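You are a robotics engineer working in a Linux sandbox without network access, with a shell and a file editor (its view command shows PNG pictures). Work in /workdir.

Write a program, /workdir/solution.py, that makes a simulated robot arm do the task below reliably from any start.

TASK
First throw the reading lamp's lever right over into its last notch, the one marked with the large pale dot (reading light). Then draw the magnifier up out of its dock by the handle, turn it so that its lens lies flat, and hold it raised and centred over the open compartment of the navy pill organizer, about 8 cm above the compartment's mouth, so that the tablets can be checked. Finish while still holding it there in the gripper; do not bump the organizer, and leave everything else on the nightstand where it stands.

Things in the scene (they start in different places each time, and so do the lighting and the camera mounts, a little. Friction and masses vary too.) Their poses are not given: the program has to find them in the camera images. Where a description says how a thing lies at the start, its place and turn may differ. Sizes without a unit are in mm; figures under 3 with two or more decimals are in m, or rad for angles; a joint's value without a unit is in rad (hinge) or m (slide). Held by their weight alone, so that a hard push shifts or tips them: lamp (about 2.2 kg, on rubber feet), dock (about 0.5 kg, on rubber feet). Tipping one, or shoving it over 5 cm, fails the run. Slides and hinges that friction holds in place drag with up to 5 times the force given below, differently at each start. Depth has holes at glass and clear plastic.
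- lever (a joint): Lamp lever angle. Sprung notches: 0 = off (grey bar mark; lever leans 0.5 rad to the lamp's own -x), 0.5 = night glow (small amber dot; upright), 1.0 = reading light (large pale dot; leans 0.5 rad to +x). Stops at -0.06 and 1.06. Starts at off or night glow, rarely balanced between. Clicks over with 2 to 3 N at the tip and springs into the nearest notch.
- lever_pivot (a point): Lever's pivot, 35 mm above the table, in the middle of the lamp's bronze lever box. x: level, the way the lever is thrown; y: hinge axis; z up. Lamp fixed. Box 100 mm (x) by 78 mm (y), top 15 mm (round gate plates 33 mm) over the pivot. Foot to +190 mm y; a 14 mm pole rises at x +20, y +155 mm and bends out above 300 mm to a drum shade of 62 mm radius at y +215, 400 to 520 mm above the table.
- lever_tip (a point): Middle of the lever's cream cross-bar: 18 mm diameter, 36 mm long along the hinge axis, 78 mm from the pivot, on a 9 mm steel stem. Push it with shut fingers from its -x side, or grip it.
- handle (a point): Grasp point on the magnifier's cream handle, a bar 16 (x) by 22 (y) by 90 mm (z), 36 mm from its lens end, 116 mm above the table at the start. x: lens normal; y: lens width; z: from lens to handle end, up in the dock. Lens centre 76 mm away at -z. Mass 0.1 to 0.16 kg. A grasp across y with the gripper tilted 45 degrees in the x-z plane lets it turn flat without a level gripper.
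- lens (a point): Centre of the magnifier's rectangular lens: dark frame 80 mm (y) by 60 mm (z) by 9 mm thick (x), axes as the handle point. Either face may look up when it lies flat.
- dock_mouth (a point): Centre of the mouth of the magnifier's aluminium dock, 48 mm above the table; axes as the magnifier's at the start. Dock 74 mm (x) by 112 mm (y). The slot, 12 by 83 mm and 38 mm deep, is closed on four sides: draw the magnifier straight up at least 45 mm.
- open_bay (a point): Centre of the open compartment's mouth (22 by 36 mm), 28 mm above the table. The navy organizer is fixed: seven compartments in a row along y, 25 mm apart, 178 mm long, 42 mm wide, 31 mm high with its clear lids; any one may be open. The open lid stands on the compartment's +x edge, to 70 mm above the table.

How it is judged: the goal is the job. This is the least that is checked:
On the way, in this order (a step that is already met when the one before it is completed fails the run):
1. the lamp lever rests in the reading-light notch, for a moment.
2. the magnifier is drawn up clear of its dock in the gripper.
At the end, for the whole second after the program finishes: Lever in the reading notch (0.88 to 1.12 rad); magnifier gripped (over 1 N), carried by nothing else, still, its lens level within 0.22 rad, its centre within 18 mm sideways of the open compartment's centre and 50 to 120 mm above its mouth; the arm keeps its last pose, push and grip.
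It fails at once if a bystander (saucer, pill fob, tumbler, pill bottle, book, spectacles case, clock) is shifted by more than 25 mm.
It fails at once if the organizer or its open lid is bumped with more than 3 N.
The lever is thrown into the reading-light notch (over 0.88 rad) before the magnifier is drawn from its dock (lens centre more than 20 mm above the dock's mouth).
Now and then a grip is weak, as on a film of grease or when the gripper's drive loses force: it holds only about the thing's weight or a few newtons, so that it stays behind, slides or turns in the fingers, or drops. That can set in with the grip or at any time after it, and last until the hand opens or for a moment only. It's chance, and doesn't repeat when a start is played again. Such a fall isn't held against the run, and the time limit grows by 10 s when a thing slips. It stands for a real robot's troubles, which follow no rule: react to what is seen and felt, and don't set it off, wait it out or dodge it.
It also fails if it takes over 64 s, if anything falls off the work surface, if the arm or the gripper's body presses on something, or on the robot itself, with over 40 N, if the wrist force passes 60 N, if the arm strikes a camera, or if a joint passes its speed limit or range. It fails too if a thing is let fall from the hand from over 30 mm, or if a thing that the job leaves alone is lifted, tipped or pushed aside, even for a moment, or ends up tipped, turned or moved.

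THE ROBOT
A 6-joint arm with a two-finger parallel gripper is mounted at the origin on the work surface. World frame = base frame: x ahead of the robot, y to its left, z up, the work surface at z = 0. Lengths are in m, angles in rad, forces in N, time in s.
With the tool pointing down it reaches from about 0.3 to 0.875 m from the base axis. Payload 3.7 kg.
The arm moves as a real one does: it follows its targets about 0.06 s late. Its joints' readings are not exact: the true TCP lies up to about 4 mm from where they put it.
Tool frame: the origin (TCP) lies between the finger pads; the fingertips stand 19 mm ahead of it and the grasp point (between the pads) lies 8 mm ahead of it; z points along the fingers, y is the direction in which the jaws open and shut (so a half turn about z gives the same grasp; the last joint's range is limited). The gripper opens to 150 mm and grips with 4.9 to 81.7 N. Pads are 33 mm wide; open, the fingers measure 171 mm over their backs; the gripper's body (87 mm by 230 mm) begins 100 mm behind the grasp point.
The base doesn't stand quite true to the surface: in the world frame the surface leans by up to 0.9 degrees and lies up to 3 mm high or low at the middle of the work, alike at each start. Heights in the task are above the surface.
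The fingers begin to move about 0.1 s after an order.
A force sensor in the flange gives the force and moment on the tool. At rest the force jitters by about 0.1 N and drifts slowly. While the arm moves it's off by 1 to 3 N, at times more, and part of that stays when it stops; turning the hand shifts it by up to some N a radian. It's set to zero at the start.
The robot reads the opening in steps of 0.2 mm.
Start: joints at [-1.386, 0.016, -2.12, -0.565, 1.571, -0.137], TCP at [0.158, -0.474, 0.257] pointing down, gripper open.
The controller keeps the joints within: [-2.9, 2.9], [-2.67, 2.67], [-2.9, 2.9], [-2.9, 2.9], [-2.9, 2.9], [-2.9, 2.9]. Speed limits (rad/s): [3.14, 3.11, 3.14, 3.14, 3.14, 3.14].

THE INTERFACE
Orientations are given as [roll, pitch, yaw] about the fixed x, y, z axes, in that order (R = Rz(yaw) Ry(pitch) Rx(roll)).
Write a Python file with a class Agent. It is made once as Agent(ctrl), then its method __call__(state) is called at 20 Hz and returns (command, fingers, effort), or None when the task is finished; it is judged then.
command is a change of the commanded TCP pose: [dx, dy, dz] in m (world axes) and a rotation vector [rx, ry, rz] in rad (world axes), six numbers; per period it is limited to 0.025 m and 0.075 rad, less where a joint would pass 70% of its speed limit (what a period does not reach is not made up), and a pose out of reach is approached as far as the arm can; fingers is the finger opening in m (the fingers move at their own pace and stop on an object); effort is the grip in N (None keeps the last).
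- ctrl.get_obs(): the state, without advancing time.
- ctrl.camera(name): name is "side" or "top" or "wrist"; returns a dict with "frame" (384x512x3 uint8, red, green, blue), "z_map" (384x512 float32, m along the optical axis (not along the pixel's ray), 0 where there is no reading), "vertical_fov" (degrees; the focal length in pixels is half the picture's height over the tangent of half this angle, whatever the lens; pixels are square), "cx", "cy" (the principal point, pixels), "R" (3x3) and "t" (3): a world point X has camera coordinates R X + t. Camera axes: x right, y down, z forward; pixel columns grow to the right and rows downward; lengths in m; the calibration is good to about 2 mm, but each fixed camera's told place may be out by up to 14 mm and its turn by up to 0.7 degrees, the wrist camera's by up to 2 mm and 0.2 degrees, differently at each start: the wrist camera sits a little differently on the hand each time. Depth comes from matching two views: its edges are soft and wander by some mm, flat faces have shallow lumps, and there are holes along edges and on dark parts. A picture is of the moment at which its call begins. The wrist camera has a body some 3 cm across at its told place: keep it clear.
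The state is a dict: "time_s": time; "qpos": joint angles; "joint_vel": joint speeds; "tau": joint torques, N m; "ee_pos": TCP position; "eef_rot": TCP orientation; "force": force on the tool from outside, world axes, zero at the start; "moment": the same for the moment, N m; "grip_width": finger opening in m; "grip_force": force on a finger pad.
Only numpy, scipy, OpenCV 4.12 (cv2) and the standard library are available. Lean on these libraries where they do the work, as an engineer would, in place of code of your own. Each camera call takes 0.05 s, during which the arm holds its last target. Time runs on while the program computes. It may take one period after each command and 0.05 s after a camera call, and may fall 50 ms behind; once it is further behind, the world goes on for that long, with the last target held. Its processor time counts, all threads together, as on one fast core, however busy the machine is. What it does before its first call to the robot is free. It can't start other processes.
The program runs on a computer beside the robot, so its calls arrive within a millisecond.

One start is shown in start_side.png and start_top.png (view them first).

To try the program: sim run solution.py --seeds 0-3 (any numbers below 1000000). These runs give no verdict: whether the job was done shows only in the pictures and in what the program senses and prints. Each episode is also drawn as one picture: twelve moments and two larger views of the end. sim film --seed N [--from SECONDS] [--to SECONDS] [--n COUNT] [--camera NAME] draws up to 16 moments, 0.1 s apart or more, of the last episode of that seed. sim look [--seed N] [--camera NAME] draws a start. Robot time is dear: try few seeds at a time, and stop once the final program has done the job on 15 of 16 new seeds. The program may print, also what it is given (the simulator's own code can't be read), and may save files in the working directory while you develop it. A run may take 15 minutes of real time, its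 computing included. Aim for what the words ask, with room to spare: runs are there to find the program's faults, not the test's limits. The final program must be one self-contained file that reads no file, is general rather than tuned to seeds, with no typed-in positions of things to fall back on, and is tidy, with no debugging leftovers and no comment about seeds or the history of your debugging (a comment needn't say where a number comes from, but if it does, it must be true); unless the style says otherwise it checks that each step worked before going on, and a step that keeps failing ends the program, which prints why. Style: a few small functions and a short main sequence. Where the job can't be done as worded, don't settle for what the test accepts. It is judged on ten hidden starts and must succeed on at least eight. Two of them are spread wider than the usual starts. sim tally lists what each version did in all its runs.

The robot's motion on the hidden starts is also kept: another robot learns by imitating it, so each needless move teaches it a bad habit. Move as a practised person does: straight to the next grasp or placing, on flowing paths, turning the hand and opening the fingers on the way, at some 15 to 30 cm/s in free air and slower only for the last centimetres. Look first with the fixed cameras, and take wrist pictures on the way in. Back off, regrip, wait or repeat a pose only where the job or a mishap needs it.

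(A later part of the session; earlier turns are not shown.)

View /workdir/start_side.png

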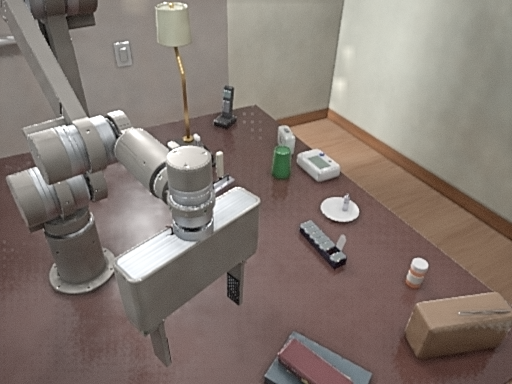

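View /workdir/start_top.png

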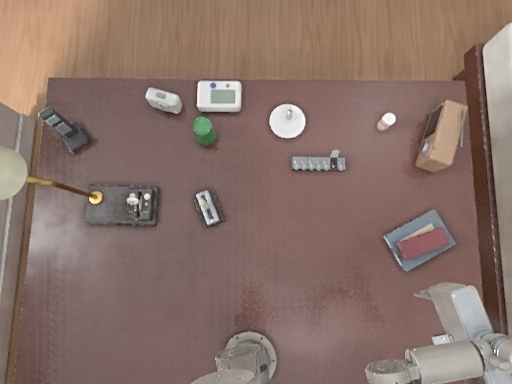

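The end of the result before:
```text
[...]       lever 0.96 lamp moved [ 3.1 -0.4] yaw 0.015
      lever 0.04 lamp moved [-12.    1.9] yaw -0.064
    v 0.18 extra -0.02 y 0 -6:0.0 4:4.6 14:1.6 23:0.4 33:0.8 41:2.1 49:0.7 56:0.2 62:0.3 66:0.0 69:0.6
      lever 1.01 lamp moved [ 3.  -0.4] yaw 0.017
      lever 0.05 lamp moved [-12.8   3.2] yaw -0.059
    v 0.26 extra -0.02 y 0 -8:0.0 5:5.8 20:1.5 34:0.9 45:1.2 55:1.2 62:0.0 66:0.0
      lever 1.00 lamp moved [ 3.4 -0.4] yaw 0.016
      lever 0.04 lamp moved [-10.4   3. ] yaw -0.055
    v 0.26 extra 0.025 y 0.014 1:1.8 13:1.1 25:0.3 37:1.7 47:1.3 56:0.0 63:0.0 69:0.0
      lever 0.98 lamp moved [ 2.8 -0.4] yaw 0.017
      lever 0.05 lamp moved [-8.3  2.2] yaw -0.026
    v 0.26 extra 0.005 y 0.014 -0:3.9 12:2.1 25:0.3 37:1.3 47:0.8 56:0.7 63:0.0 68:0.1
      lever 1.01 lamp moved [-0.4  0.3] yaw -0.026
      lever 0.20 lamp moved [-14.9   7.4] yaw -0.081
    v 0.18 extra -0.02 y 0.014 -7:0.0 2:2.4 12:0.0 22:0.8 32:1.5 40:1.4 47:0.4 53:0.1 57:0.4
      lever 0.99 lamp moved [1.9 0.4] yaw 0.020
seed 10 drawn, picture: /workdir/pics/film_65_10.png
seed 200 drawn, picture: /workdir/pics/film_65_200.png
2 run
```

```bash
cd /workdir && cat solution.py
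```

```bash
cd /workdir && cat dev.py lev.py; sim tally | tail -20
```

```text
"""Throw the lamp's lever to reading light, then hold the magnifier flat over the open pill compartment.

The top camera finds the things roughly, and wrist pictures taken on the way in place them exactly.
Poses are 4x4 matrices. The hand's pose has the tool's axes and its origin at the grasp point; the
magnifier's has its origin at the handle point. Whatever takes time is a generator of robot commands.
"""
from collections import deque

import cv2
import numpy as np
from numpy.linalg import inv, norm
from scipy.optimize import least_squares
from scipy.spatial import cKDTree
from scipy.spatial.transform import Rotation

cv2.setNumThreads(1)

PERIOD, SMOOTHING = 0.05, 7                     # the path is averaged over SMOOTHING periods
FAST, MEDIUM, SLOW, TURN_SPEED, JOINT_SPEED = 0.27, 0.18, 0.09, 1.1, 1.9
GRIP, LIGHT_GRIP, OPENING = 40.0, 6.0, 0.05
TRAVEL_HEIGHT, LOOK_HEIGHT = 0.22, 0.28         # of the hand; both clear the docked magnifier
HOLD_HEIGHT = 0.08                              # of the lens over the compartment's mouth
REACH, TRIES = 0.9, 4
JOINT_RANGE = np.array([(-2.7, -1.5, -2.76, -2.35, 0.4, -2.75),      # the part of it that poses are chosen from
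                        (2.7, 1.5, -0.6, 2.35, 2.74, 2.75)])
UP, SQUARE = np.array([0.0, 0.0, 1.0]), np.ones((3, 3), np.uint8)
PIXELS = np.float32(np.dstack([*np.meshgrid(np.arange(512), np.arange(384)), np.ones((384, 512))]))


def mm(*rows):
    return np.array(rows) / 1000


# Shapes are boxes (x0, x1, y0, y1, z0, z1) in the thing's own frame; a negative z1 marks clear plastic.
LAMP = mm((-65, 65, -52, 190, 0, 18), (-50, 50, -39, 39, 0, 50))
MAGNIFIER = mm((-8, 8, -11, 11, -36, 54), (-4, 4, -4, 4, -50, -30), (-4.5, 4.5, -40, 40, -106, -46))
DOCK = mm((-37, 37, -56, 56, 0, 10), (-22, 22, -53, 53, 0, 48), (-4.5, 4.5, -40, 40, 0, 70), (-8, 8, -11, 11, 0, 170))
BAYS = range(-75, 76, 25)
ORGANIZERS = [mm(*[(-21, 21, y - 12.5, y + 12.5, 0, 12 if y == bay else -31) for y in BAYS],    # one for each open bay
                 (23, 35, bay - 11, bay + 11, 0, -20), (-21, 35, -104, 104, 0, 0)) for bay in BAYS]
PIVOT_HEIGHT, LEVER_LENGTH, BAR_RADIUS, FINGER_THICKNESS = 0.035, 0.078, 0.009, 0.0105
HANDLE_HEIGHT, BAY_HEIGHT, LID_HEIGHT, TALLEST = 0.116, 0.028, 0.031, 0.19
LENS, LENS_END = mm((0, 0, -76), (0, 0, -106))
TCP, CAMERA, WRIST = mm((0, 0, -8), (78, 24, -196), (0, 0, -266))
FINGERTIPS = mm(*[(x, y, 11) for x in (-16.5, 16.5) for y in (-22, 22)])

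# Spheres (x, y, z, radius) stand for bodies when clearances are worked out.
HAND_BODY = mm(*[(0, y, -140, 45) for y in (-75, 0, 75)], (78, 24, -196, 20), (0, 0, -210, 45), (0, 0, -280, 55))
FINGERS = mm(*[(x, y, z, 6) for x in (-11, 11) for y in (-30, 30) for z in (5, -30)])
MAGNIFIER_BODY = mm(*[(0, y, z, 6) for y in (-35, 0, 35) for z in (-100, -76, -52)],
                    *[(0, 0, z, 11) for z in (-20, 0, 22, 45)])
LAMP_TOP = mm(*[(20, 155, z, 7) for z in range(20, 400, 20)], (20, 215, 420, 66), (20, 215, 490, 66))
OPEN_LID, ROBOT_BASE = mm((24, 0, 32, 12)), mm((0, 0, 60, 80), (0, 0, 170, 70), (0, 0, 280, 70))


class Failure(Exception):
    """A step that cannot be made to work."""


# ---------------------------------------------------------------- geometry

def pose(xyz=(0, 0, 0), roll=0.0, pitch=0.0, yaw=0.0):
    T = np.eye(4)
    T[:3, :3] = Rotation.from_euler("xyz", (roll, pitch, yaw)).as_matrix()
    T[:3, 3] = xyz
    return T


def apply(T, points):
    return points @ T[:3, :3].T + T[:3, 3]


def placed(T, spheres):
    return np.c_[apply(T, spheres[:, :3]), spheres[:, 3]]


def turn(A, B):
    """The rotation vector, in world axes, that takes pose A's orientation to B's."""
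    return Rotation.from_matrix(B[:3, :3] @ A[:3, :3].T).as_rotvec()


def between(A, B, part):
    T = pose(A[:3, 3] + part * (B - A)[:3, 3])
    T[:3, :3] = Rotation.from_rotvec(part * turn(A, B)).as_matrix() @ A[:3, :3]
    return T


def yaw_of(T):
    return np.arctan2(T[1, 0], T[0, 0])


def heading(hand):
    """The yaw of the upright hand that has the same jaw direction."""
    return np.arctan2(hand[0, 1], -hand[1, 1])


def at_height(T, z):
    return pose((0, 0, z - T[2, 3])) @ T


def upright(xyz, yaw):
    """The hand pointing straight down."""
    return pose(xyz, roll=np.pi, yaw=yaw)


def thin(points, count):
    return points[::len(points) // count + 1]


def distance(points, shape):
    """Signed distance of points from a shape."""
    q = np.maximum(shape[:, ::2] - points[..., None, :], points[..., None, :] - shape[:, 1::2])
    return (norm(np.maximum(q, 0), axis=-1) + np.minimum(q.max(-1), 0)).min(-1)


def fit(points, shape, guess, free, scale):
    """Move a shape onto points along its free axes (x, y, z, roll, pitch, yaw), heeding those within about `scale`.

    Returns its pose and the mask of the points that lie on it."""
    local, axes = apply(inv(guess), points), np.diag([1, 1, 1, 20, 20, 20])[free]
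    offset = lambda x: pose((x @ axes)[:3], *(x @ axes)[3:])
    misfit = lambda x: distance(apply(inv(offset(x)), local), shape)
    best = least_squares(misfit, np.zeros(len(free)), loss="cauchy", f_scale=scale, x_scale=0.01,
                         ftol=1e-3, max_nfev=12)
    return guess @ offset(best.x), abs(best.fun) < 0.003


def lever_tip(angle):
    """Where the lever's cross-bar lies in the lamp's frame, at a joint value."""
    return LEVER_LENGTH * np.stack([np.sin(angle - 0.5), 0 * angle, np.cos(angle - 0.5)], -1) + PIVOT_HEIGHT * UP


# ---------------------------------------------------------------- seeing

class View:
    """A picture as world points, with the table's plane and the patches of clear plastic."""

    def __init__(self, shot):
        depth = shot["z_map"]
        focal = len(depth) / 2 / np.tan(np.radians(shot["vertical_fov"]) / 2)
        unproject = shot["R"].T @ inv([[focal, 0, shot["cx"]], [0, focal, shot["cy"]], [0, 0, 1]])
        self.frame, self.eye = shot["frame"], -shot["R"].T @ shot["t"]
        self.grid = cv2.transform(PIXELS * depth[..., None], np.c_[unproject, self.eye])
        # A pixel on a steep step in depth is a blend of two surfaces.
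        step = cv2.dilate(depth, SQUARE) - cv2.erode(np.where(depth > 0, depth, 9), SQUARE)
        self.solid = (depth > 0) & (step < depth * float(12 / focal))
        sample, self.plane = self.grid[::6, ::6][self.solid[::6, ::6]], np.zeros(3)
        for band in (0.04, 0.02, 0.01, 0.005, 0.003):
            flat = sample[abs(self.height(sample)) < band]
            self.plane = np.linalg.lstsq(np.c_[flat[:, :2], np.ones(len(flat))], flat[:, 2], rcond=None)[0]
        rise = np.r_[-self.plane[:2], 1]
        self.heights = cv2.transform(self.grid, np.r_[rise, -self.plane[2]][None])
        self.points = self.pick(self.solid & (self.heights > 0.005))
        self.clear = PIXELS[cv2.morphologyEx(np.uint8(depth == 0), cv2.MORPH_OPEN, SQUARE) > 0] @ unproject.T
        self.lids = self.clear_on((self.plane[2] + LID_HEIGHT) * UP, rise)

    def clear_on(self, point, normal):
        """Glass and clear plastic give no depth: their pixels, put on a plane."""
        return self.eye + self.clear * ((point - self.eye) @ normal / (self.clear @ normal))[:, None]

    def pick(self, mask):
        return self.grid.reshape(-1, 3).compress(mask.ravel(), 0)

    def table(self, p):
        return p[..., :2] @ self.plane[:2] + self.plane[2]

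    def height(self, p):
        return p[..., 2] - self.table(p)

    def within(self, T, shape, margin=0.0):
        """The points above the table that lie in the bounding box of a shape at pose T."""
        local = cv2.transform(self.points[None], inv(T)[:3])
        inside = cv2.inRange(local, shape[:, ::2].min(0) - margin, shape[:, 1::2].max(0) + margin)
        return self.points.compress(inside[0], 0)

    def from_above(self, centre, half, cell):
        """A square height map, in which clear plastic has a negative height."""
        size = 2 * round(half / cell) + 1
        layers = np.zeros((2, size, size), np.float32)
        for layer, points in zip(layers, (self.points, self.lids)):
            (col, row), height = np.rint((points[:, :2] - centre).T / cell).astype(int) + size // 2, self.height(points)
            keep = (np.minimum(row, col) >= 0) & (np.maximum(row, col) < size) & (height < TALLEST)
            keep &= np.hypot(points[:, 0], points[:, 1]) < REACH
            np.maximum.at(layer, (row[keep], col[keep]), np.float32(height[keep]))
        solid, clear = (cv2.morphologyEx(layer, cv2.MORPH_CLOSE, SQUARE) for layer in layers)
        return np.where((clear > 0) & (solid < 0.045), -clear, solid)


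def draw(shape, cell):
    """A shape's height map with a rim of table round it, and its origin's place in that map."""
    x, y = (np.arange(round((shape[:, i].min() - 0.012) / cell), round((shape[:, i + 1].max() + 0.012) / cell) + 1)
            for i in (0, 2))
    cover = lambda t, a, b: np.clip(np.minimum(t - a / cell, b / cell - t) + 0.5, 0, 1)
    tops = np.array([np.outer(cover(y, *box[2:4]), cover(x, *box[:2])) * box[5] for box in shape], np.float32)
    return tops.clip(min=0).max(0) + tops.clip(max=0).sum(0), -np.array([x[0], y[0]])


def search(view, shapes, centre, half, cell, yaws):
    """Match shapes of one size over a square of table; returns the best one's index, pose and share of misfit."""
    templates, origins = zip(*(draw(shape, cell) for shape in shapes))
    heights = view.from_above(centre, half, cell).clip(max=templates[0].max())
    mid, best = len(heights) // 2, (np.inf,)
    for yaw in yaws:
        turned = cv2.warpAffine(heights, cv2.getRotationMatrix2D((mid, mid), np.degrees(yaw), 1), heights.shape)
        squares = cv2.boxFilter(turned ** 2, -1, templates[0].shape[::-1], anchor=(0, 0), normalize=False)
        for index, template in enumerate(templates):
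            match = cv2.matchTemplate(turned, template, cv2.TM_CCORR)
            least, _, corner, _ = cv2.minMaxLoc(squares[:match.shape[0], :match.shape[1]] - 2 * match)
            best = min(best, (1 + least / (template ** 2).sum(), index, yaw, *(corner + origins[index] - mid) * cell))
    misfit, index, yaw, x, y = best
    found = pose((*centre, 0), yaw=yaw) @ pose((x, y, 0))
    return index, at_height(found, view.table(found[:3, 3])), misfit


def find_roughly(view, name, shapes):
    """Search all the table ahead of the robot for a thing."""
    _, found, misfit = search(view, shapes, np.array([0.5, 0.08]), 0.72, 0.005, np.linspace(-1.55, 1.55, 26))
    if misfit > 0.45:
        raise Failure(f"the top camera does not show the {name}")
    return found


def find_bay(view, organizer):
    """The pose of the middle of the open compartment's mouth, or None."""
    yaws = yaw_of(organizer) + np.linspace(-0.15, 0.15, 7)
    index, found, misfit = search(view, ORGANIZERS, organizer[:2, 3], 0.165, 0.003, yaws)
    return found @ pose((0, BAYS[index] / 1000, BAY_HEIGHT)) if misfit < 0.33 else None


def refine(view, shape, guess, least_share=0.6):
    """The pose of a thing that stands on the table close to a guess, or None."""
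    guess = at_height(guess, view.table(guess[:3, 3]))
    for margin in (0.03, 0.01):
        points = thin(view.within(guess, shape, margin), 400)
        if len(points) < 100:
            return None
        guess, on = fit(points, shape, guess, [0, 1, 5], margin / 5)
    return guess if on.mean() > least_share else None


def lever_angle(view, lamp):
    """The lever's joint value, from where its cross-bar is seen, or None."""
    points = thin(apply(inv(lamp), view.within(lamp, mm((-55, 55, -14, 14, 96, 126)))), 300) * (1, 0, 1)
    angles = np.arange(-0.1, 1.11, 0.01)
    votes = np.exp(-((norm(points - lever_tip(angles)[:, None], axis=2) - BAR_RADIUS) / 0.003) ** 2).sum(1)
    return angles[votes.argmax()] if votes.max() > 20 else None


def find_loose(view, dock):
    """The pose of the magnifier where it lies, or None: a pale bar of the handle's size with the lens at one end."""
    grey = cv2.cvtColor(view.frame, cv2.COLOR_RGB2GRAY)
    pale = view.solid & (view.heights > 0.008) & (view.heights < 0.16)
    pale &= grey > 1.15 * np.median(grey[abs(view.heights) < 0.004])
    pale[pale] = distance(apply(inv(dock), view.pick(pale)), DOCK[:2]) > 0.004
    _, labels, stats, _ = cv2.connectedComponentsWithStats(cv2.morphologyEx(np.uint8(pale), cv2.MORPH_OPEN, SQUARE))
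    most, best = 150, None
    for label in np.flatnonzero(stats[1:, cv2.CC_STAT_AREA] > 200) + 1:
        bar = thin(view.pick(labels == label), 300)
        along, across, _ = np.linalg.svd(bar - bar.mean(0), full_matrices=False)[2]
        if not (0.05 < np.ptp(bar @ along) < 0.115 and np.ptp(bar @ across) < 0.035):
            continue
        for z in (along, -along):
            y = np.cross(z, UP) / norm(np.cross(z, UP))
            found = pose(bar.mean(0) - 0.008 * z - 0.007 * np.cross(y, z))
            found[:3, :3] = np.c_[np.cross(y, z), y, z]
            for scale in (0.004, 0.0015):
                points = np.vstack([bar, thin(view.within(found, MAGNIFIER[-1:], 0.012), 150)])
                found, on = fit(points, MAGNIFIER, found, list(range(6)), scale)
            glass = (norm(view.clear_on(apply(found, LENS), found[:3, 0]) - apply(found, LENS), axis=1) < 0.025).sum()
            if on[:len(bar)].mean() > 0.7 and on[len(bar):].sum() > 15 and glass > most:
                most, best = glass, found
    return best


def find_in_hand(view, hand, expected):
    """The magnifier's pose in the hand's frame, or None. The jaws leave it free only to slide and swing between them.

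    Where the hand hides the lens, the handle is taken to lie the way round that is nearer to `expected`."""
    points = view.within(hand, mm((-130, 130, -44, 44, -75, 150)))
    local = apply(inv(hand), points)
    x, y, z = local.T
    finger = (abs(x) < 0.024) & (abs(y) > 0.009) & (abs(y) < 0.03) & (z < 0.02)
    local = thin(local[~finger & (view.height(points) > 0.055)], 300)
    if len(local) < 60:
        return None
    swings = Rotation.from_euler("y", np.radians(np.arange(63, 300, 9))[:, None]).as_matrix()
    slides = mm(*[(x, 0, z) for x in (-7, 0, 7) for z in range(-60, 30, 10)])
    few = thin(local, 70)
    tried, wide = (few @ swings)[:, None] - slides[:, None], abs(few[:, 1]) > 0.013
    votes = sum(np.exp(-(distance(tried[:, :, part], box) / 0.004) ** 2).sum(-1) / len(few)
                for part, box in ((~wide, MAGNIFIER[:1]), (wide, MAGNIFIER[-1:])))
    swing, slide = np.unravel_index((votes + 0.1 * swings[:, None, :, 2] @ expected[:3, 2]).argmax(), votes.shape)
    guess = pose(swings[swing] @ slides[slide])
    guess[:3, :3] = swings[swing]
    found, on = fit(local, MAGNIFIER, guess, [0, 2, 4], 0.002)
    if on.mean() < 0.6:
        return None
    if (abs(local[on, 1]) > 0.015).sum() < 10:      # no lens frame in sight: the handle's end tells how far it has slid
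        found = found @ pose((apply(inv(found), local[on])[:, 2].max() - MAGNIFIER[0, 5]) * UP)
    return found


# ---------------------------------------------------------------- choosing poses
< truncated lines 304-360 >
...may."""
        least, best, now = np.inf, None, arm_at(start)[0]
        for effort, hand in sorted(options, key=lambda option: option[0]):
            if effort >= least:
                break
            joints, spheres = arm_at(hand)
            beyond = max(*(JOINT_RANGE[0] - joints), *(joints - JOINT_RANGE[1]), *(abs(joints - now) - 2.8), 0)
            tight = max(0.035 - self.gap(spheres), 0) + max(0.02 - self.gap(placed(hand, small_parts)), 0)
            if effort + 100 * (tight + beyond) < least:
                least, best = effort + 100 * (tight + beyond), hand
        return best

    def grasp(self, start, magnifier):
        """A grasp across the handle, as upright as lets the lens be laid flat, leaning to the organizer if it can."""
        grips = [(side * pitch, yaw, back) for pitch, back in ((90, 0.007), (112, 0.007), (135, 0))
                 for side in (1, -1) for yaw in (0, np.pi)]
        hands = [magnifier @ pose(pitch=np.radians(pitch)) @ pose(-back * UP, yaw=yaw) for pitch, yaw, back in grips]
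        steepest = min(hand[2, 2] for hand in hands)
        options = [(norm(turn(start, hand)) + 2 * norm(apply(hand, WRIST) - self.bay[:3, 3]) + 30 * abs(along),
                    pose(along * magnifier[:3, 2]) @ hand)
                   for hand in hands if hand[2, 2] < steepest + 0.05 for along in (0, -0.015, 0.015, 0.03)]
        return self.choose(start, options, FINGERS)

    def hold(self, start, held):
        """A hand pose that lays the lens flat over the open compartment."""
        flat = pose(pitch=np.sign(held[2, 0]) * np.pi / 2) @ pose(-LENS) @ inv(held)
        lens, same_way = self.bay[:3, 3] + HOLD_HEIGHT * UP, heading(start) - heading(flat)
        options = [(abs(yaw), pose(lens, yaw=same_way + yaw) @ flat) for yaw in np.arange(-20, 21) * 0.15]
        return self.choose(start, options, np.vstack([placed(held, MAGNIFIER_BODY), FINGERS * (1, 0.55, 1, 1)]))

    def free_place(self, start):
        """An upright hand pose low over bare table near the start, with room for the magnifier on either side."""
        steps = np.arange(-0.24, 0.25, 0.04)
        spots = [start[:2, 3] + (x, y) for x in steps for y in steps if 0.38 < norm(start[:2, 3] + (x, y)) < 0.65]
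        options = [(5 * norm(spot - start[:2, 3]), upright((*spot, self.table(spot) + 0.02), heading(start)))
                   for spot in spots]
        return self.choose(start, options, mm(*[(x, 0, 0, 60) for x in range(-90, 91, 45)]))


# ---------------------------------------------------------------- moving

class Arm:
    """Leads the hand along straight legs. The robot is sent the mean of the latest few poses, which
    rounds the corners, starts and stops."""

    def __init__(self, ctrl):
        self.ctrl, self.state = ctrl, ctrl.get_obs()
        self.opening, self.effort = 0.0, GRIP
        self.held = None        # the magnifier's pose in the hand, as last seen
        self.sent = self.hand()
        self.halt()

    def halt(self):
        self.lead, self.trail = self.sent, deque([self.sent] * SMOOTHING, SMOOTHING)

    def hand(self):
        return pose(self.state["ee_pos"], *self.state["eef_rot"]) @ pose(-TCP)

    def look(self):
        self.state = self.ctrl.get_obs()
        return View(self.ctrl.camera("wrist"))

    def look_in_hand(self):
        """Bring `held` up to date; returns whether the magnifier was seen."""
        held = find_in_hand(self.look(), self.hand(), self.held)
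        if held is not None:
            self.held = held
        return held is not None

    def holding(self):
        return 0.012 < self.state["grip_width"] < 0.032

    def firm(self):
        return self.holding() and self.state["grip_force"] > GRIP / 2

    def step(self, lead):
        self.lead = lead
        self.trail.append(lead)
        goal = np.mean(self.trail, 0)
        goal[:3, :3] = Rotation.from_matrix(np.array(self.trail)[:, :3, :3]).mean().as_matrix()
        command, self.sent = np.r_[apply(goal, TCP) - apply(self.sent, TCP), turn(self.sent, goal)], goal
        yield command, self.opening, self.effort
        if norm(self.state["force"]) > 35:
            raise Failure("the hand ran into something")

    def move(self, goal, speed, as_long_as=lambda: True):
        """Lead the hand to a pose; returns False if it was broken off."""
        start = self.lead
        joints = [arm_at(between(start, goal, part))[0] for part in np.linspace(0, 1, 9)]
        time = max(norm((goal - start)[:3, 3]) / speed, norm(turn(start, goal)) / TURN_SPEED,
                   8 * abs(np.diff(np.unwrap(joints, axis=0), axis=0)).max() / JOINT_SPEED, PERIOD)
        for part in np.linspace(0, 1, round(time / PERIOD) + 1)[1:]:
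            if not as_long_as():
                return False
            yield from self.step(between(start, goal, part))
        return True

    def rise(self, z, speed=FAST):
        if self.lead[2, 3] < z:
            yield from self.move(at_height(self.lead, z), speed)

    def settle(self, steps=SMOOTHING + 1, until=lambda: False):
        for _ in range(steps):
            if not until():
                yield from self.step(self.lead)


# ---------------------------------------------------------------- the job

def pushing(lamp, xyz):
    """The hand upright at a place in the lamp's frame, the back of a finger facing the way of the throw."""
    return upright(apply(lamp, np.array(xyz)), max(yaw_of(lamp) - np.pi / 2, np.arctan2(lamp[1, 3], lamp[0, 3]) - 2.75))


def fly_to_lamp(arm, scene):
    """Swing round the base to above the lever, and find the open compartment on the way past it."""
    start, goal = arm.lead, pushing(scene.lamp, (-0.085, -0.01, 0.21))
    ends = np.array([(np.arctan2(T[1, 3], T[0, 3]), norm(T[:2, 3]), T[2, 3], yaw_of(T)) for T in (start, goal)])
    length = np.hypot(np.ptp(ends[:, 0]) * ends[:, 1].mean(), np.ptp(ends[:, 1]))
    for part in np.linspace(0, 1, 1 + round(length / FAST / PERIOD))[1:]:
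        bearing, radius, z, yaw = ends[0] + (part, part, part ** 4, part) * (ends[1] - ends[0])
        yield from arm.step(upright((radius * np.cos(bearing), radius * np.sin(bearing), z), yaw))
        past = apply(arm.hand(), CAMERA)[1] - scene.organizer[1, 3]
        if scene.bay is None and (-0.02 < past < 0.07 or part == 1):
            scene.place_bay(arm.look())
    if scene.bay is None:
        yield from arm.move(upright(scene.organizer[:3, 3] + (-0.03, 0.08, LOOK_HEIGHT), -np.pi / 2), FAST)
        yield from arm.settle()
        scene.place_bay(arm.look())
        if scene.bay is None:
            raise Failure("the wrist camera does not show the open compartment")
        yield from arm.move(goal, FAST)


def read_lever(arm, scene):
    """Place the lamp exactly and return the lever's joint value; moves to see it only if the first picture fails."""
    for x in (-0.11, -0.03, None):
        view = arm.look()
        lamp = refine(view, LAMP, scene.lamp)
        angle = None if lamp is None else lever_angle(view, lamp)
        if angle is not None:
            scene.lamp = lamp
            return angle
        if x is not None:
            yield from arm.move(pushing(scene.lamp, (x, 0.02, TRAVEL_HEIGHT)), MEDIUM)
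            yield from arm.settle()
    raise Failure("the wrist camera does not show the lever")


def against_lever(angle):
    """Where the hand is, in the lamp's frame, when it touches the lever's cross-bar at a joint value.

    While the bar is rising the finger rises a little faster, so that friction helps it over."""
    return lever_tip(angle) - (BAR_RADIUS + FINGER_THICKNESS, 0, 0.025 * max(0.5 - angle, 0))


def throw_lever(arm, scene):
    """Flick the lever over with the back of the shut fingers, and see that it stays in the last notch.

    The stroke is brisk and unbroken: pushed slowly, a sticky lever drags the lamp along."""
    def running_free():
        x = apply(inv(scene.lamp), arm.hand()[:3, 3])[0]
        falling_into_notch = against_lever(max(angle + 0.2, 0.3))[0] < x < against_lever(0.44)[0]
        return not (falling_into_notch and arm.state["grip_force"] > 1.1)

    yield from arm.move(pushing(scene.lamp, (-0.09, 0.005, 0.175)), MEDIUM)
    angle = yield from read_lever(arm, scene)
    for attempt in range(TRIES):
        path = [against_lever(a) for a in np.linspace(min(angle, 0.7), 0.99 + 0.02 * attempt, 4)]
        path[0] += 0.032 * (path[0] - path[1]) / norm(path[0] - path[1])
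        if attempt:
            yield from arm.move(pushing(scene.lamp, (path[0][0], 0, 0.16)), MEDIUM)
        for point in path:
            yield from arm.move(pushing(scene.lamp, point), MEDIUM, running_free)
        yield from arm.settle(SMOOTHING - 1, until=lambda: not running_free())
        if not running_free():
            arm.halt()
        x = apply(inv(scene.lamp), arm.lead[:3, 3])[0]
        yield from arm.move(pushing(scene.lamp, (x - 0.02, 0, 0.18)), MEDIUM)
        angle = yield from read_lever(arm, scene)
        print(f"The lever stands at {angle:.2f} rad.")
        if angle > 0.9:
            return
    raise Failure("the lever does not stay in the reading-light notch")


def locate(view, scene):
    """The magnifier's pose in a wrist picture, in its dock or out of it, or None."""
    dock = refine(view, DOCK, scene.dock)
    if dock is not None:
        scene.dock = dock
        if len(view.within(dock, mm((-12, 12, -15, 15, 130, 175)))) > 60:
            return scene.docked()
    return find_loose(view, scene.dock)


def pick_up(arm, scene, rough):
    """Close the fingers on the handle; returns whether they hold it firmly."""
    over = lambda grasp: at_height(grasp @ pose(-0.06 * UP), TRAVEL_HEIGHT)
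    planned = scene.grasp(arm.lead, rough)
    arm.opening, arm.effort = OPENING, GRIP
    yield from arm.rise(TRAVEL_HEIGHT)
    yield from arm.move(over(planned), FAST)
    view = arm.look()
    magnifier = locate(view, scene)
    if magnifier is None:
        return False
    grasp = scene.grasp(planned, magnifier)
    grasp = pose(max(0.004 - view.height(apply(grasp, FINGERTIPS)).min(), 0) * UP) @ grasp
    if abs(apply(inv(grasp), planned[:3, 3])[1]) > 0.012 or norm(turn(planned, grasp)) > 0.3:
        yield from arm.move(over(grasp), MEDIUM)
    yield from arm.move(pose(0.02 * UP) @ grasp @ pose(-0.02 * UP), MEDIUM)
    yield from arm.move(grasp, SLOW)
    yield from arm.settle(3)
    for _ in range(2):
        arm.opening = 0.0
        yield from arm.settle(14, until=arm.firm)
        if arm.firm():
            arm.held = inv(grasp) @ magnifier
            return True
        arm.opening = OPENING
        yield from arm.settle()
    return False


def present(arm, scene):
    """Draw the magnifier up, turn it flat and hold it over the open compartment.

    Each leg ends with a look at how it lies in the fingers. Returns False if the grip has given way."""
    slipped_since = lambda held: norm(apply(arm.held, LENS) - apply(held, LENS))
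    grasped = arm.held
    yield from arm.rise(TRAVEL_HEIGHT, MEDIUM)
    for leg in range(2 * TRIES):
        before = arm.held
        if not (arm.look_in_hand() and arm.firm() and slipped_since(grasped) < 0.016):
            return False
        lens = arm.hand() @ arm.held @ pose(LENS)
        x, y, z = lens[:3, 3] - scene.bay[:3, 3]
        if slipped_since(before) < 0.004 and norm((x, y, z - HOLD_HEIGHT)) < 0.005 and abs(lens[2, 0]) > np.cos(0.06):
            print(f"Holding the lens {np.hypot(x, y) * 1000:.0f} mm off centre, {z * 1000:.0f} mm up.")
            return True
        hold = scene.hold(arm.lead, arm.held)
        if leg == 0 or norm(turn(arm.lead, hold)) > 0.4 or norm((arm.lead - hold)[:2, 3]) > 0.08:
            above = pose(0.12 * (arm.lead - hold)[:3, 3] + 0.075 * UP) @ hold
            if not (yield from arm.move(above, FAST, arm.firm)):
                yield from arm.settle(4)
        else:
            yield from arm.move(hold, MEDIUM, arm.firm)
            yield from arm.settle()
    return False


def lay_on_table(arm, scene):
    """Stand the magnifier on its lens's edge at a bare place, and let it swing down flat in a light grip."""
    place = scene.free_place(arm.lead)
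    for goal in (at_height(arm.lead, LOOK_HEIGHT), at_height(place, LOOK_HEIGHT)):
        if not (yield from arm.move(goal, FAST, arm.holding)):
            return
    yield from arm.settle(4)
    arm.look_in_hand()
    x, _, z = apply(arm.held, LENS_END)
    side, length = np.copysign(1, x), np.hypot(x, z)
    arc = [place @ pose((side * length * (1 - np.cos(slope)), 0, (0.016 - length) * np.sin(slope)))
           for slope in np.linspace(np.arctan2(z, abs(x)), 0, 7)]
    yield from arm.move(pose(0.02 * UP) @ arc[0], MEDIUM, arm.holding)
    for goal in arc:
        if not (yield from arm.move(goal, SLOW, arm.holding)):
            return
        arm.effort = LIGHT_GRIP
    yield from arm.settle(4)


def find_again(arm, scene):
    """Let go, and look for the magnifier: first from here, then from above where it may have fallen."""
    arm.opening = OPENING
    yield from arm.settle(6)
    spots = [upright((*T[:2, 3], LOOK_HEIGHT), heading(arm.lead)) for T in (arm.lead, scene.dock, scene.bay)]
    yield from arm.rise(TRAVEL_HEIGHT)
    magnifier = locate(arm.look(), scene)
    for spot in spots:
        if magnifier is None:
            yield from arm.move(spot @ pose((-0.05, 0, 0)), FAST)
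            yield from arm.settle(4)
            magnifier = locate(arm.look(), scene)
    if magnifier is None:
        raise Failure("the magnifier is nowhere to be seen")
    return magnifier


def recover(arm, scene):
    """After a slip, get the magnifier out of the fingers without a fall; returns where it then is."""
    if norm((arm.hand() @ arm.held - scene.docked())[:3, 3]) < 0.015:
        print("The magnifier stayed in its dock; taking a new grip.")
        arm.opening = OPENING
        yield from arm.settle(4)
        return scene.docked()
    print("The magnifier slipped; taking a new grip.")
    yield from lay_on_table(arm, scene)
    return (yield from find_again(arm, scene))


def job(arm):
    scene = Scene(View(arm.ctrl.camera("top")))
    yield from fly_to_lamp(arm, scene)
    yield from throw_lever(arm, scene)
    magnifier = scene.docked()
    for _ in range(TRIES):
        if not (yield from pick_up(arm, scene, magnifier)):
            magnifier = yield from find_again(arm, scene)
        elif not (yield from present(arm, scene)):
            magnifier = yield from recover(arm, scene)
        else:
            return
    raise Failure("the magnifier cannot be kept in a firm grip")


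class Agent:
    def __init__(self, ctrl):
        self.arm = Arm(ctrl)
        self.commands = job(self.arm)

    def __call__(self, state):
        self.arm.state = state
        try:
            return next(self.commands, None)
        except Failure as failure:
            print("Stopped:", failure)
            return None
```

```text
# development wrapper: logs states and pictures
import sys,pickle,time,os,importlib.util,numpy as np
sp=importlib.util.spec_from_file_location('sol','/workdir/solution.py'); sol=importlib.util.module_from_spec(sp); sp.loader.exec_module(sol)
np.set_printoptions(precision=4,suppress=True)
NOW=[None]
def fmt(r):
    if isinstance(r,np.ndarray) and r.shape==(4,4): return '%s z%s yaw %.2f'%(r[:3,3].round(4),r[:3,2].round(2),sol.yaw_of(r))
    if isinstance(r,tuple): return ' '.join(fmt(x) for x in r)
    return '%.2f'%r if isinstance(r,(float,np.floating)) else str(r)
def spy(o,n):
    f=getattr(o,n)
    def g(*a,**k):
        t=time.process_time(); r=f(*a,**k); ex=''
        if n=='find_in_hand' and r is not None: L=a[1]@r@sol.pose(sol.LENS); ex='ang %.3f slide %.4f lens %s lvl %.3f'%(np.arctan2(-r[0,2],-r[2,2]),np.linalg.inv(r)[2,3],L[:3,3],np.arccos(abs(L[2,0])))
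        if n in('grasp','hold','free_place'): q,sp=sol.arm_at(r); ex='gap %.3f q %s'%(a[0].gap(sp),q.round(2))
        print('%.2f'%NOW[0]['time_s'],n,'' if n=='find_in_hand' and ex else fmt(r),ex,'(%dms)'%((time.process_time()-t)*1e3)); return r
    setattr(o,n,g)
for n in('find_bay','refine','lever_angle','find_loose','find_in_hand'): spy(sol,n)
for n in('grasp','hold','free_place'): spy(sol.Scene,n)
class Tap:
    def __init__(s,c): s.c=c; s.pics=[]
    def get_obs(s): return s.c.get_obs()
    def camera(s,n):
        st=s.c.get_obs(); p=s.c.camera(n); s.pics.append((n,st,p)); return p
class Agent:
    def __init__(s,c):
        s.t=Tap(c); s.a=sol.Agent(s.t); s.log=[]
    def inject(s,st,r): return r
    def save(s):
        tag='%d_%d'%(time.time(),os.getpid()); pickle.dump((s.log,s.t.pics),open('/workdir/log/r%s.pkl'%tag,'wb')); print('log',tag)
    def __call__(s,st):
        NOW[0]=st
        try: r=s.a(st)
        except Exception:
            s.save(); raise
        r=s.inject(st,r)
        s.log.append((st,r))
        if r is not None and np.linalg.norm(st['force'])>25: s.save()
        if r is None:
            T=np.array([a['time_s'] for a,_ in s.log]); d=np.diff(T); print('stalls',[(round(float(a),2),round(float(b),2)) for a,b in zip(T,d) if b>.06])
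            s.t.camera('top'); s.t.camera('side'); s.save()
            v0,v1=sol.View(s.t.pics[0][2]),sol.View(s.t.pics[-2][2]); g=sol.find_roughly(v0,'',[sol.LAMP]); print('lamp before/after (top):'); sol.refine(v0,sol.LAMP,g,.2); sol.refine(v1,sol.LAMP,g,.2)
        return r
import sys,importlib.util,numpy as np
sp=importlib.util.spec_from_file_location('sol','/workdir/solution.py'); S=importlib.util.module_from_spec(sp); sp.loader.exec_module(S)
np.set_printoptions(precision=1,suppress=True,linewidth=250)
TRIALS=[(.26,.025,0),(.18,.025,0),(.18,.025,.014),(.18,-.02,0),(.26,-.02,0),(.26,.025,.014),(.26,0.005,.014),(.18,-.02,.014)]
def job(arm):
    sc=S.Scene(S.View(arm.ctrl.camera('top'))); yield from S.fly_to_lamp(arm,sc)
    def look(x):
        yield from arm.move(S.pushing(sc.lamp,(x,.02,.17)),.27); yield from arm.settle(5)
        l0=sc.lamp; a=yield from S.read_lever(arm,sc); print('  lever %.2f lamp moved'%a,(sc.lamp-l0)[:2,3]*1e3,'yaw %.3f'%(S.yaw_of(sc.lamp)-S.yaw_of(l0))); return a
    a=yield from look(-.09)
    for v,ex,y in TRIALS:
        if a>.06:
            P=[S.lever_tip(b)+(.0195,0,-.02*max(b-.5,0)) for b in np.linspace(a,0,4)]; P[0]=P[0]+.04*(P[0]-P[1])/np.linalg.norm(P[0]-P[1])
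            for p in [(P[0][0],0,.15)]+P: yield from arm.move(S.pushing(sc.lamp,p),.26)
            yield from arm.settle(6); yield from arm.move(S.pushing(sc.lamp,(-.005,0,.16)),.27); a=yield from look(-.09)
        P=[S.lever_tip(b)-(.0195,-y,ex*max(.5-b,0)+.003) for b in np.linspace(a,.99,4)]; c=P[0].copy(); P[0]=P[0]+v*.18*(P[0]-P[1])/np.linalg.norm(P[0]-P[1]); F=[]
        def rec(): F.append(np.r_[(np.linalg.inv(sc.lamp)@arm.hand())[0,3]*1e3-c[0]*1e3,arm.state['grip_force']]); return True
        for p in P: yield from arm.move(S.pushing(sc.lamp,p),v,rec)
        yield from arm.settle(6,lambda:not rec())
        F=np.array(F); F=F[F[:,0]>-8]; print('v',v,'extra',ex,'y',y,' '.join('%.0f:%.1f'%tuple(f) for f in F))
        yield from arm.move(S.pushing(sc.lamp,(0,0,.16)),.27)
        a=yield from look(-.01)
S.job=job
Agent=S.Agent
versions 1-6: 40 runs
version 7, inj_stay.py: 1 runs, on seeds 8; peak wrist force 5 N, highest fall 0 mm, largest shift of a thing to be left alone 0 mm
version 8, inj_swing.py: 1 runs, on seeds 9; peak wrist force 16 N, highest fall 2 mm, largest shift of a thing to be left alone 0 mm
version 9, inj_drop.py: 2 runs, on seeds 10; peak wrist force 61 N, highest fall 74 mm, largest shift of a thing to be left alone 0 mm
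version 10, lev.py: 1 runs, on seeds 10; peak wrist force 14 N, highest fall 0 mm, largest shift of a thing to be left alone 0 mm
version 11, lev.py: 1 runs, on seeds 10; peak wrist force 12 N, highest fall 0 mm, largest shift of a thing to be left alone 0 mm
version 12, inj_swing.py: 1 runs, on seeds 11; peak wrist force 5 N, highest fall 1 mm, largest shift of a thing to be left alone 0 mm
version 13, inj_stay.py: 4 runs, on seeds 100,105; peak wrist force 29 N, highest fall 1 mm, largest shift of a thing to be left alone 0 mm
version 14, inj_drop.py: 2 runs, on seeds 101-102; peak wrist force 4 N, highest fall 88 mm, largest shift of a thing to be left alone 0 mm
version 15, inj_late.py: 1 runs, on seeds 103; peak wrist force 4 N, highest fall 1 mm, largest shift of a thing to be left alone 0 mm
version 16, inj_drop2.py: 1 runs, on seeds 104; peak wrist force 4 N, highest fall 35 mm, largest shift of a thing to be left alone 0 mm
version 17, solution.py as it stands: 8 runs, on seeds 200-207; peak wrist force 6 N, highest fall 1 mm, largest shift of a thing to be left alone 0 mm
version 18, lev.py: 2 runs, on seeds 10,200; peak wrist force 13 N, highest fall 0 mm, largest shift of a thing to be left alone 0 mm
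```

```bash
cd /workdir && cp solution.py sol_v17.bak && python - <<'E'
s=open('solution.py').read()
s=s.replace('''    While the bar is rising the finger rises a little faster, so that friction helps it over."""
    return lever_tip(angle) - (BAR_RADIUS + FINGER_THICKNESS, 0, 0.025 * max(0.5 - angle, 0))''','''    The finger bears on the bar's end nearer the lamp's weight, and rises less than the bar does, so that
    its friction presses the lamp onto its feet."""
    return lever_tip(angle) + (-BAR_RADIUS - FINGER_THICKNESS, 0.012, 0.012 * max(0.5 - angle, 0) - 0.003)''')
s=s.replace("FAST, MEDIUM, SLOW, TURN_SPEED, JOINT_SPEED = 0.27, 0.18, 0.09, 1.1, 1.9","FAST, BRISK, MEDIUM, SLOW, TURN_SPEED, JOINT_SPEED = 0.27, 0.22, 0.18, 0.09, 1.1, 1.9")
s=s.replace("path[0] += 0.032 *","path[0] += 0.04 *")
s=s.replace("pushing(scene.lamp, point), MEDIUM, running_free","pushing(scene.lamp, point), BRISK, running_free")
s=s.replace('arm.state["grip_force"] > 1.1','arm.state["grip_force"] > 2.5')
s=s.replace("(-0.09, 0.005, 0.175)","(-0.095, 0.005, 0.175)")
open('solution.py','w').write(s)
d=open('dev.py').read()
if 'STROKE' not in d:
    d+='''
# STROKE trace
_tl=sol.throw_lever
def tl(arm,sc):
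    F=[]
    for c in _tl(arm,sc):
        p=(np.linalg.inv(sc.lamp)@arm.hand())[:3,3]
        if p[2]<.13: F.append('%.0f:%.1f'%(p[0]*1e3,arm.state['grip_force']))
        yield c
    print('stroke',' '.join(F),'| angle->x',[(a,round(sol.against_lever(a)[0]*1e3)) for a in (0,.3,.44,.5,.75,1)])
sol.throw_lever=tl
'''
    open('dev.py','w').write(d)
E
sim run dev.py --seeds 200,10 2>&1 | cut -c1-420
```

```text
seed 200: ran (12.69 s, 0.19 s of it while the program computed)
  peaks (forces smoothed over 0.04 s; joint_speed as a share of its limit): {'wrist_N': 15.07, 'joint_speed': 0.44}
  printed:
    0.00 refine [0.4984 0.1127 0.0019] z[0. 0. 1.] yaw -1.22  (27ms)
    0.00 find_bay [ 0.5014 -0.0704  0.028 ] z[0. 0. 1.] yaw 0.14  (15ms)
    2.54 find_bay [ 0.5091 -0.0603  0.0272] z[0. 0. 1.] yaw 0.14  (27ms)
    4.09 refine [0.5172 0.3384 0.0062] z[0. 0. 1.] yaw 0.12  (28ms)
    4.09 lever_angle -0.02  (3ms)
    5.74 refine [0.5197 0.3392 0.0064] z[0. 0. 1.] yaw 0.16  (19ms)
    5.74 lever_angle 0.96  (0ms)
    The lever stands at 0.96 rad.
    stroke -97:0.0 -95:0.0 -91:0.0 -85:0.0 -77:0.0 -68:0.0 -57:4.3 -45:2.0 -32:1.3 -20:1.1 -9:2.6 0:0.6 7:0.5 13:0.1 16:0.3 17:0.6 17:0.2 16:0.0 14:0.0 13:0.0 12:0.0 10:0.0 | angle->x [(0, -57), (0.3, -35), (0.44, -24), (0.5, -20), (0.75, 0), (1, 18)]
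    5.74 grasp [0.5061 0.1228 0.1172] z[-0.24  0.66 -0.71] yaw -1.22 gap 0.111 q [-0.21  0.42 -2.01 -0.37  2.21  0.84] (11ms)
    6.89 refine [0.5099 0.1194 0.0034] z[0. 0. 1.] yaw -1.20  (31ms)
    6.89 grasp [0.5099 0.1194 0.1194] z[-0.26  0.66 -0.71] yaw -1.20 gap 0.114 q [-0.21  0.43 -1.98 -0.33  2.2   0.82] (8ms)
    8.79 find_in_hand  ang 0.769 slide -0.0007 lens [0.5103 0.1187 0.1084] lvl 1.556 (28ms)
    8.79 hold [0.4817 0.0098 0.1057] z[ 0.26 -0.67 -0.7 ] yaw -1.20 gap 0.112 q [ 0.28  0.69 -2.54 -1.76  0.77  1.43] (3ms)
    10.29 find_in_hand  ang 0.769 slide -0.0006 lens [ 0.5157 -0.0323  0.1849] lvl 0.220 (24ms)
    10.29 hold [0.4817 0.0099 0.1056] z[ 0.26 -0.67 -0.7 ] yaw -1.20 gap 0.112 q [ 0.28  0.69 -2.54 -1.76  0.77  1.43] (3ms)
    11.24 find_in_hand  ang 0.769 slide -0.0012 lens [ 0.5088 -0.0591  0.1062] lvl 0.002 (23ms)
    Holding the lens 1 mm off centre, 79 mm up.
    stalls [(0.0, 0.29), (2.54, 0.1), (4.09, 0.1), (5.74, 0.1), (6.89, 0.1), (8.79, 0.1), (10.29, 0.1)]
    log 1799218278_28344
    lamp before/after (top):
    11.24 refine [0.5033 0.336  0.0036] z[0. 0. 1.] yaw 0.15  (12ms)
    11.24 refine [0.5074 0.3348 0.0036] z[0. 0. 1.] yaw 0.14  (16ms)
seed 10: ran (12.98 s, 0.18 s of it while the program computed)
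  peaks (forces smoothed over 0.04 s; joint_speed as a share of its limit): {'wrist_N': 11.47, 'joint_speed': 0.35}
  printed:
    0.00 refine [ 0.4857 -0.0453  0.0029] z[0. 0. 1.] yaw 1.29  (43ms)
    0.00 find_bay [ 0.5103 -0.3194  0.0257] z[0. 0. 1.] yaw -0.06  (23ms)
    2.03 find_bay [ 0.5131 -0.3226  0.0268] z[0. 0. 1.] yaw -0.06  (24ms)
    3.98 refine [0.5096 0.2856 0.0063] z[0. 0. 1.] yaw -0.22  (20ms)
    3.98 lever_angle 0.01  (0ms)
    5.63 refine [0.5141 0.2857 0.0063] z[0. 0. 1.] yaw -0.19  (16ms)
    5.63 lever_angle 0.97  (3ms)
    The lever stands at 0.97 rad.
    stroke -93:0.0 -91:0.0 -88:0.0 -83:0.0 -75:0.0 -66:0.0 -55:6.0 -43:2.2 -31:0.9 -19:0.9 -8:1.0 1:1.4 8:0.2 13:0.0 16:0.3 18:0.3 17:0.2 16:0.0 15:0.0 14:0.0 12:0.0 10:0.0 | angle->x [(0, -57), (0.3, -35), (0.44, -24), (0.5, -20), (0.75, 0), (1, 18)]
    5.63 grasp [ 0.4885 -0.0484  0.12  ] z[ 0.2   0.68 -0.71] yaw -1.85 gap 0.169 q [-0.62  0.34 -2.33 -0.78  2.3   1.11] (7ms)
    7.18 refine [ 0.4895 -0.0477  0.0029] z[0. 0. 1.] yaw 1.32  (24ms)
    7.18 grasp [ 0.4895 -0.0477  0.1189] z[ 0.17  0.69 -0.71] yaw -1.82 gap 0.170 q [-0.62  0.34 -2.3  -0.73  2.29  1.07] (7ms)
    9.08 find_in_hand  ang 0.765 slide -0.0000 lens [ 0.4892 -0.0483  0.1073] lvl 1.552 (23ms)
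    9.08 hold [ 0.5318 -0.249   0.1049] z[-0.18 -0.7  -0.69] yaw -1.82 gap 0.168 q [-0.23  0.66 -2.14 -1.2   0.77  1.6 ] (3ms)
    10.58 find_in_hand  ang 0.765 slide -0.0000 lens [ 0.5029 -0.2721  0.1835] lvl 0.221 (28ms)
    10.58 hold [ 0.5318 -0.249   0.105 ] z[-0.18 -0.7  -0.69] yaw -1.82 gap 0.168 q [-0.23  0.66 -2.14 -1.2   0.77  1.6 ] (3ms)
    11.53 find_in_hand  ang 0.765 slide -0.0005 lens [ 0.5134 -0.3217  0.1064] lvl 0.001 (27ms)
    Holding the lens 1 mm off centre, 80 mm up.
    stalls [(0.0, 0.28), (2.03, 0.1), (3.98, 0.1), (5.63, 0.1), (7.18, 0.1), (9.08, 0.1), (10.58, 0.1)]
    log 1799218279_28343
    lamp before/after (top):
    11.53 refine [0.5061 0.289  0.0102] z[0. 0. 1.] yaw -0.21  (16ms)
    11.53 refine [0.5105 0.2885 0.0103] z[0. 0. 1.] yaw -0.20  (15ms)
seed 10 drawn, picture: /workdir/pics/film_67_10.png
seed 200 drawn, picture: /workdir/pics/film_67_200.png
2 run
```

```bash
cd /workdir && python - <<'E'
s=open('solution.py').read()
s=s.replace("against_lever(max(angle + 0.2, 0.3))[0] < x < against_lever(0.44)[0]","against_lever(angle + 0.23)[0] < x < against_lever(0.47)[0]")
s=s.replace('arm.state["grip_force"] > 2.5','arm.state["grip_force"] > 3')
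s=s.replace('''        self.lead, self.trail = self.sent, deque([self.sent] * SMOOTHING, SMOOTHING)''','''        self.lead = self.hand()
        self.trail = deque([self.lead] * SMOOTHING, SMOOTHING)''')
open('solution.py','w').write(s)
open('inj_jam.py','w').write('''exec(open('/workdir/dev.py').read())
_c=Agent.__call__
def call(s,st):
    if st['time_s']<5.6 and st['grip_force']>.2: st=dict(st,grip_force=4.0)
    return _c(s,st)
Agent.__call__=call
''')
E
sim run inj_jam.py --seeds 10 2>&1 | cut -c1-520 | grep -v find_in; sim run dev.py --seeds 100 2>&1 | cut -c1-420 | grep -v find_in
```

```text
seed 10: ran (14.11 s, 0.21 s of it while the program computed)
  peaks (forces smoothed over 0.04 s; joint_speed as a share of its limit): {'wrist_N': 11.26, 'joint_speed': 0.35}
  printed:
    0.00 refine [ 0.4857 -0.0453  0.0029] z[0. 0. 1.] yaw 1.29  (27ms)
    0.00 find_bay [ 0.5103 -0.3194  0.0257] z[0. 0. 1.] yaw -0.06  (15ms)
    2.06 find_bay [ 0.5131 -0.3226  0.0268] z[0. 0. 1.] yaw -0.06  (15ms)
    4.01 refine [0.5093 0.2853 0.0063] z[0. 0. 1.] yaw -0.21  (15ms)
    4.01 lever_angle 0.01  (3ms)
    5.31 refine [0.5115 0.2861 0.0064] z[0. 0. 1.] yaw -0.20  (12ms)
    5.31 lever_angle 0.48  (3ms)
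    The lever stands at 0.48 rad.
    6.76 refine [0.5122 0.2863 0.0064] z[0. 0. 1.] yaw -0.20  (7ms)
    6.76 lever_angle 1.00  (4ms)
    The lever stands at 1.00 rad.
    stroke -93:0.0 -91:0.0 -88:0.0 -83:0.0 -75:0.0 -66:0.0 -55:4.0 -43:4.0 -31:4.0 -21:4.0 -24:0.0 -30:0.0 -35:0.0 -37:0.0 -38:0.0 -55:0.0 -50:0.0 -42:0.0 -33:0.0 -21:0.9 -10:0.9 -1:0.2 6:0.1 12:0.4 16:0.4 18:0.4 17:0.1 16:0.0 16:0.0 15:0.0 13:0.0 11:0.0 | angle->x [(0, -57), (0.3, -35), (0.44, -24), (0.5, -20), (0.75, 0), (1, 18)]
    6.76 grasp [ 0.4885 -0.0484  0.12  ] z[ 0.2   0.68 -0.71] yaw -1.85 gap 0.169 q [-0.62  0.34 -2.33 -0.78  2.3   1.11] (6ms)
    8.31 refine [ 0.4897 -0.0477  0.0029] z[0. 0. 1.] yaw 1.33  (20ms)
    8.31 grasp [ 0.4897 -0.0477  0.1189] z[ 0.17  0.69 -0.71] yaw -1.81 gap 0.170 q [-0.61  0.34 -2.3  -0.72  2.29  1.07] (3ms)
    10.21 hold [ 0.5314 -0.2487  0.1051] z[-0.17 -0.7  -0.69] yaw -1.81 gap 0.169 q [-0.23  0.66 -2.14 -1.22  0.77  1.59] (4ms)
    11.71 hold [ 0.5313 -0.2492  0.1051] z[-0.17 -0.7  -0.69] yaw -1.81 gap 0.168 q [-0.23  0.67 -2.14 -1.22  0.77  1.59] (4ms)
    Holding the lens 1 mm off centre, 80 mm up.
    stalls [(0.0, 0.31), (2.06, 0.1), (4.01, 0.1), (5.31, 0.1), (6.76, 0.1), (8.31, 0.1), (10.21, 0.1), (11.71, 0.1)]
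    log 1799218326_30828
    lamp before/after (top):
    12.66 refine [0.5061 0.289  0.0102] z[0. 0. 1.] yaw -0.21  (12ms)
    12.66 refine [0.5088 0.2891 0.0104] z[0. 0. 1.] yaw -0.18  (12ms)
seed 10 drawn, picture: /workdir/pics/film_68_10.png
1 run
seed 100: ran (14.19 s, 0.19 s of it while the program computed)
  peaks (forces smoothed over 0.04 s; joint_speed as a share of its limit): {'wrist_N': 3.92, 'joint_speed': 0.36}
  printed:
    0.00 refine [ 0.5419 -0.1668 -0.0046] z[0. 0. 1.] yaw -1.46  (20ms)
    0.00 find_bay [0.4805 0.0589 0.0255] z[0. 0. 1.] yaw 0.11  (15ms)
    3.49 find_bay [0.4845 0.0775 0.0342] z[0. 0. 1.] yaw 0.11  (15ms)
    4.74 refine [0.4983 0.4465 0.0111] z[0. 0. 1.] yaw -0.20  (16ms)
    4.74 lever_angle 0.54  (3ms)
    6.24 refine [0.4992 0.4482 0.0112] z[0. 0. 1.] yaw -0.20  (12ms)
    6.24 lever_angle 0.98  (4ms)
    The lever stands at 0.98 rad.
    stroke -62:0.0 -54:0.0 -45:0.0 -36:0.0 -26:0.0 -16:1.0 -6:1.3 2:0.4 9:0.1 13:0.1 16:0.3 17:0.3 17:0.2 16:0.0 15:0.0 14:0.0 13:0.0 11:0.0 | angle->x [(0, -57), (0.3, -35), (0.44, -24), (0.5, -20), (0.75, 0), (1, 18)]
    6.24 grasp [ 0.5459 -0.1483  0.1202] z[ 0.08 -0.7  -0.71] yaw -1.46 gap 0.145 q [-0.06  0.68 -2.3  -1.58  0.8   1.34] (3ms)
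    8.44 refine [ 0.5468 -0.1485  0.0014] z[0. 0. 1.] yaw -1.42  (16ms)
    8.44 grasp [ 0.5468 -0.1485  0.1174] z[ 0.1  -0.7  -0.71] yaw -1.42 gap 0.144 q [-0.06  0.72 -2.32 -1.67  0.81  1.28] (3ms)
    10.34 hold [0.4957 0.0018 0.1147] z[-0.1   0.69 -0.72] yaw -1.42 gap 0.173 q [-0.46  0.38 -2.07 -0.37  2.18  0.8 ] (0ms)
    11.79 hold [0.4958 0.0011 0.1153] z[-0.11  0.74 -0.67] yaw -1.42 gap 0.174 q [-0.48  0.41 -2.02 -0.28  2.22  0.75] (4ms)
    Holding the lens 1 mm off centre, 80 mm up.
    stalls [(0.0, 0.29), (3.49, 0.1), (4.74, 0.1), (6.24, 0.1), (8.44, 0.1), (10.34, 0.1), (11.79, 0.1)]
    log 1799218348_31891
    lamp before/after (top):
    12.74 refine [ 0.4918  0.4289 -0.0006] z[0. 0. 1.] yaw -0.17  (12ms)
    12.74 refine [ 0.4908  0.4313 -0.0005] z[0. 0. 1.] yaw -0.20  (15ms)
seed 100 drawn, picture: /workdir/pics/film_69_100.png
1 run
```

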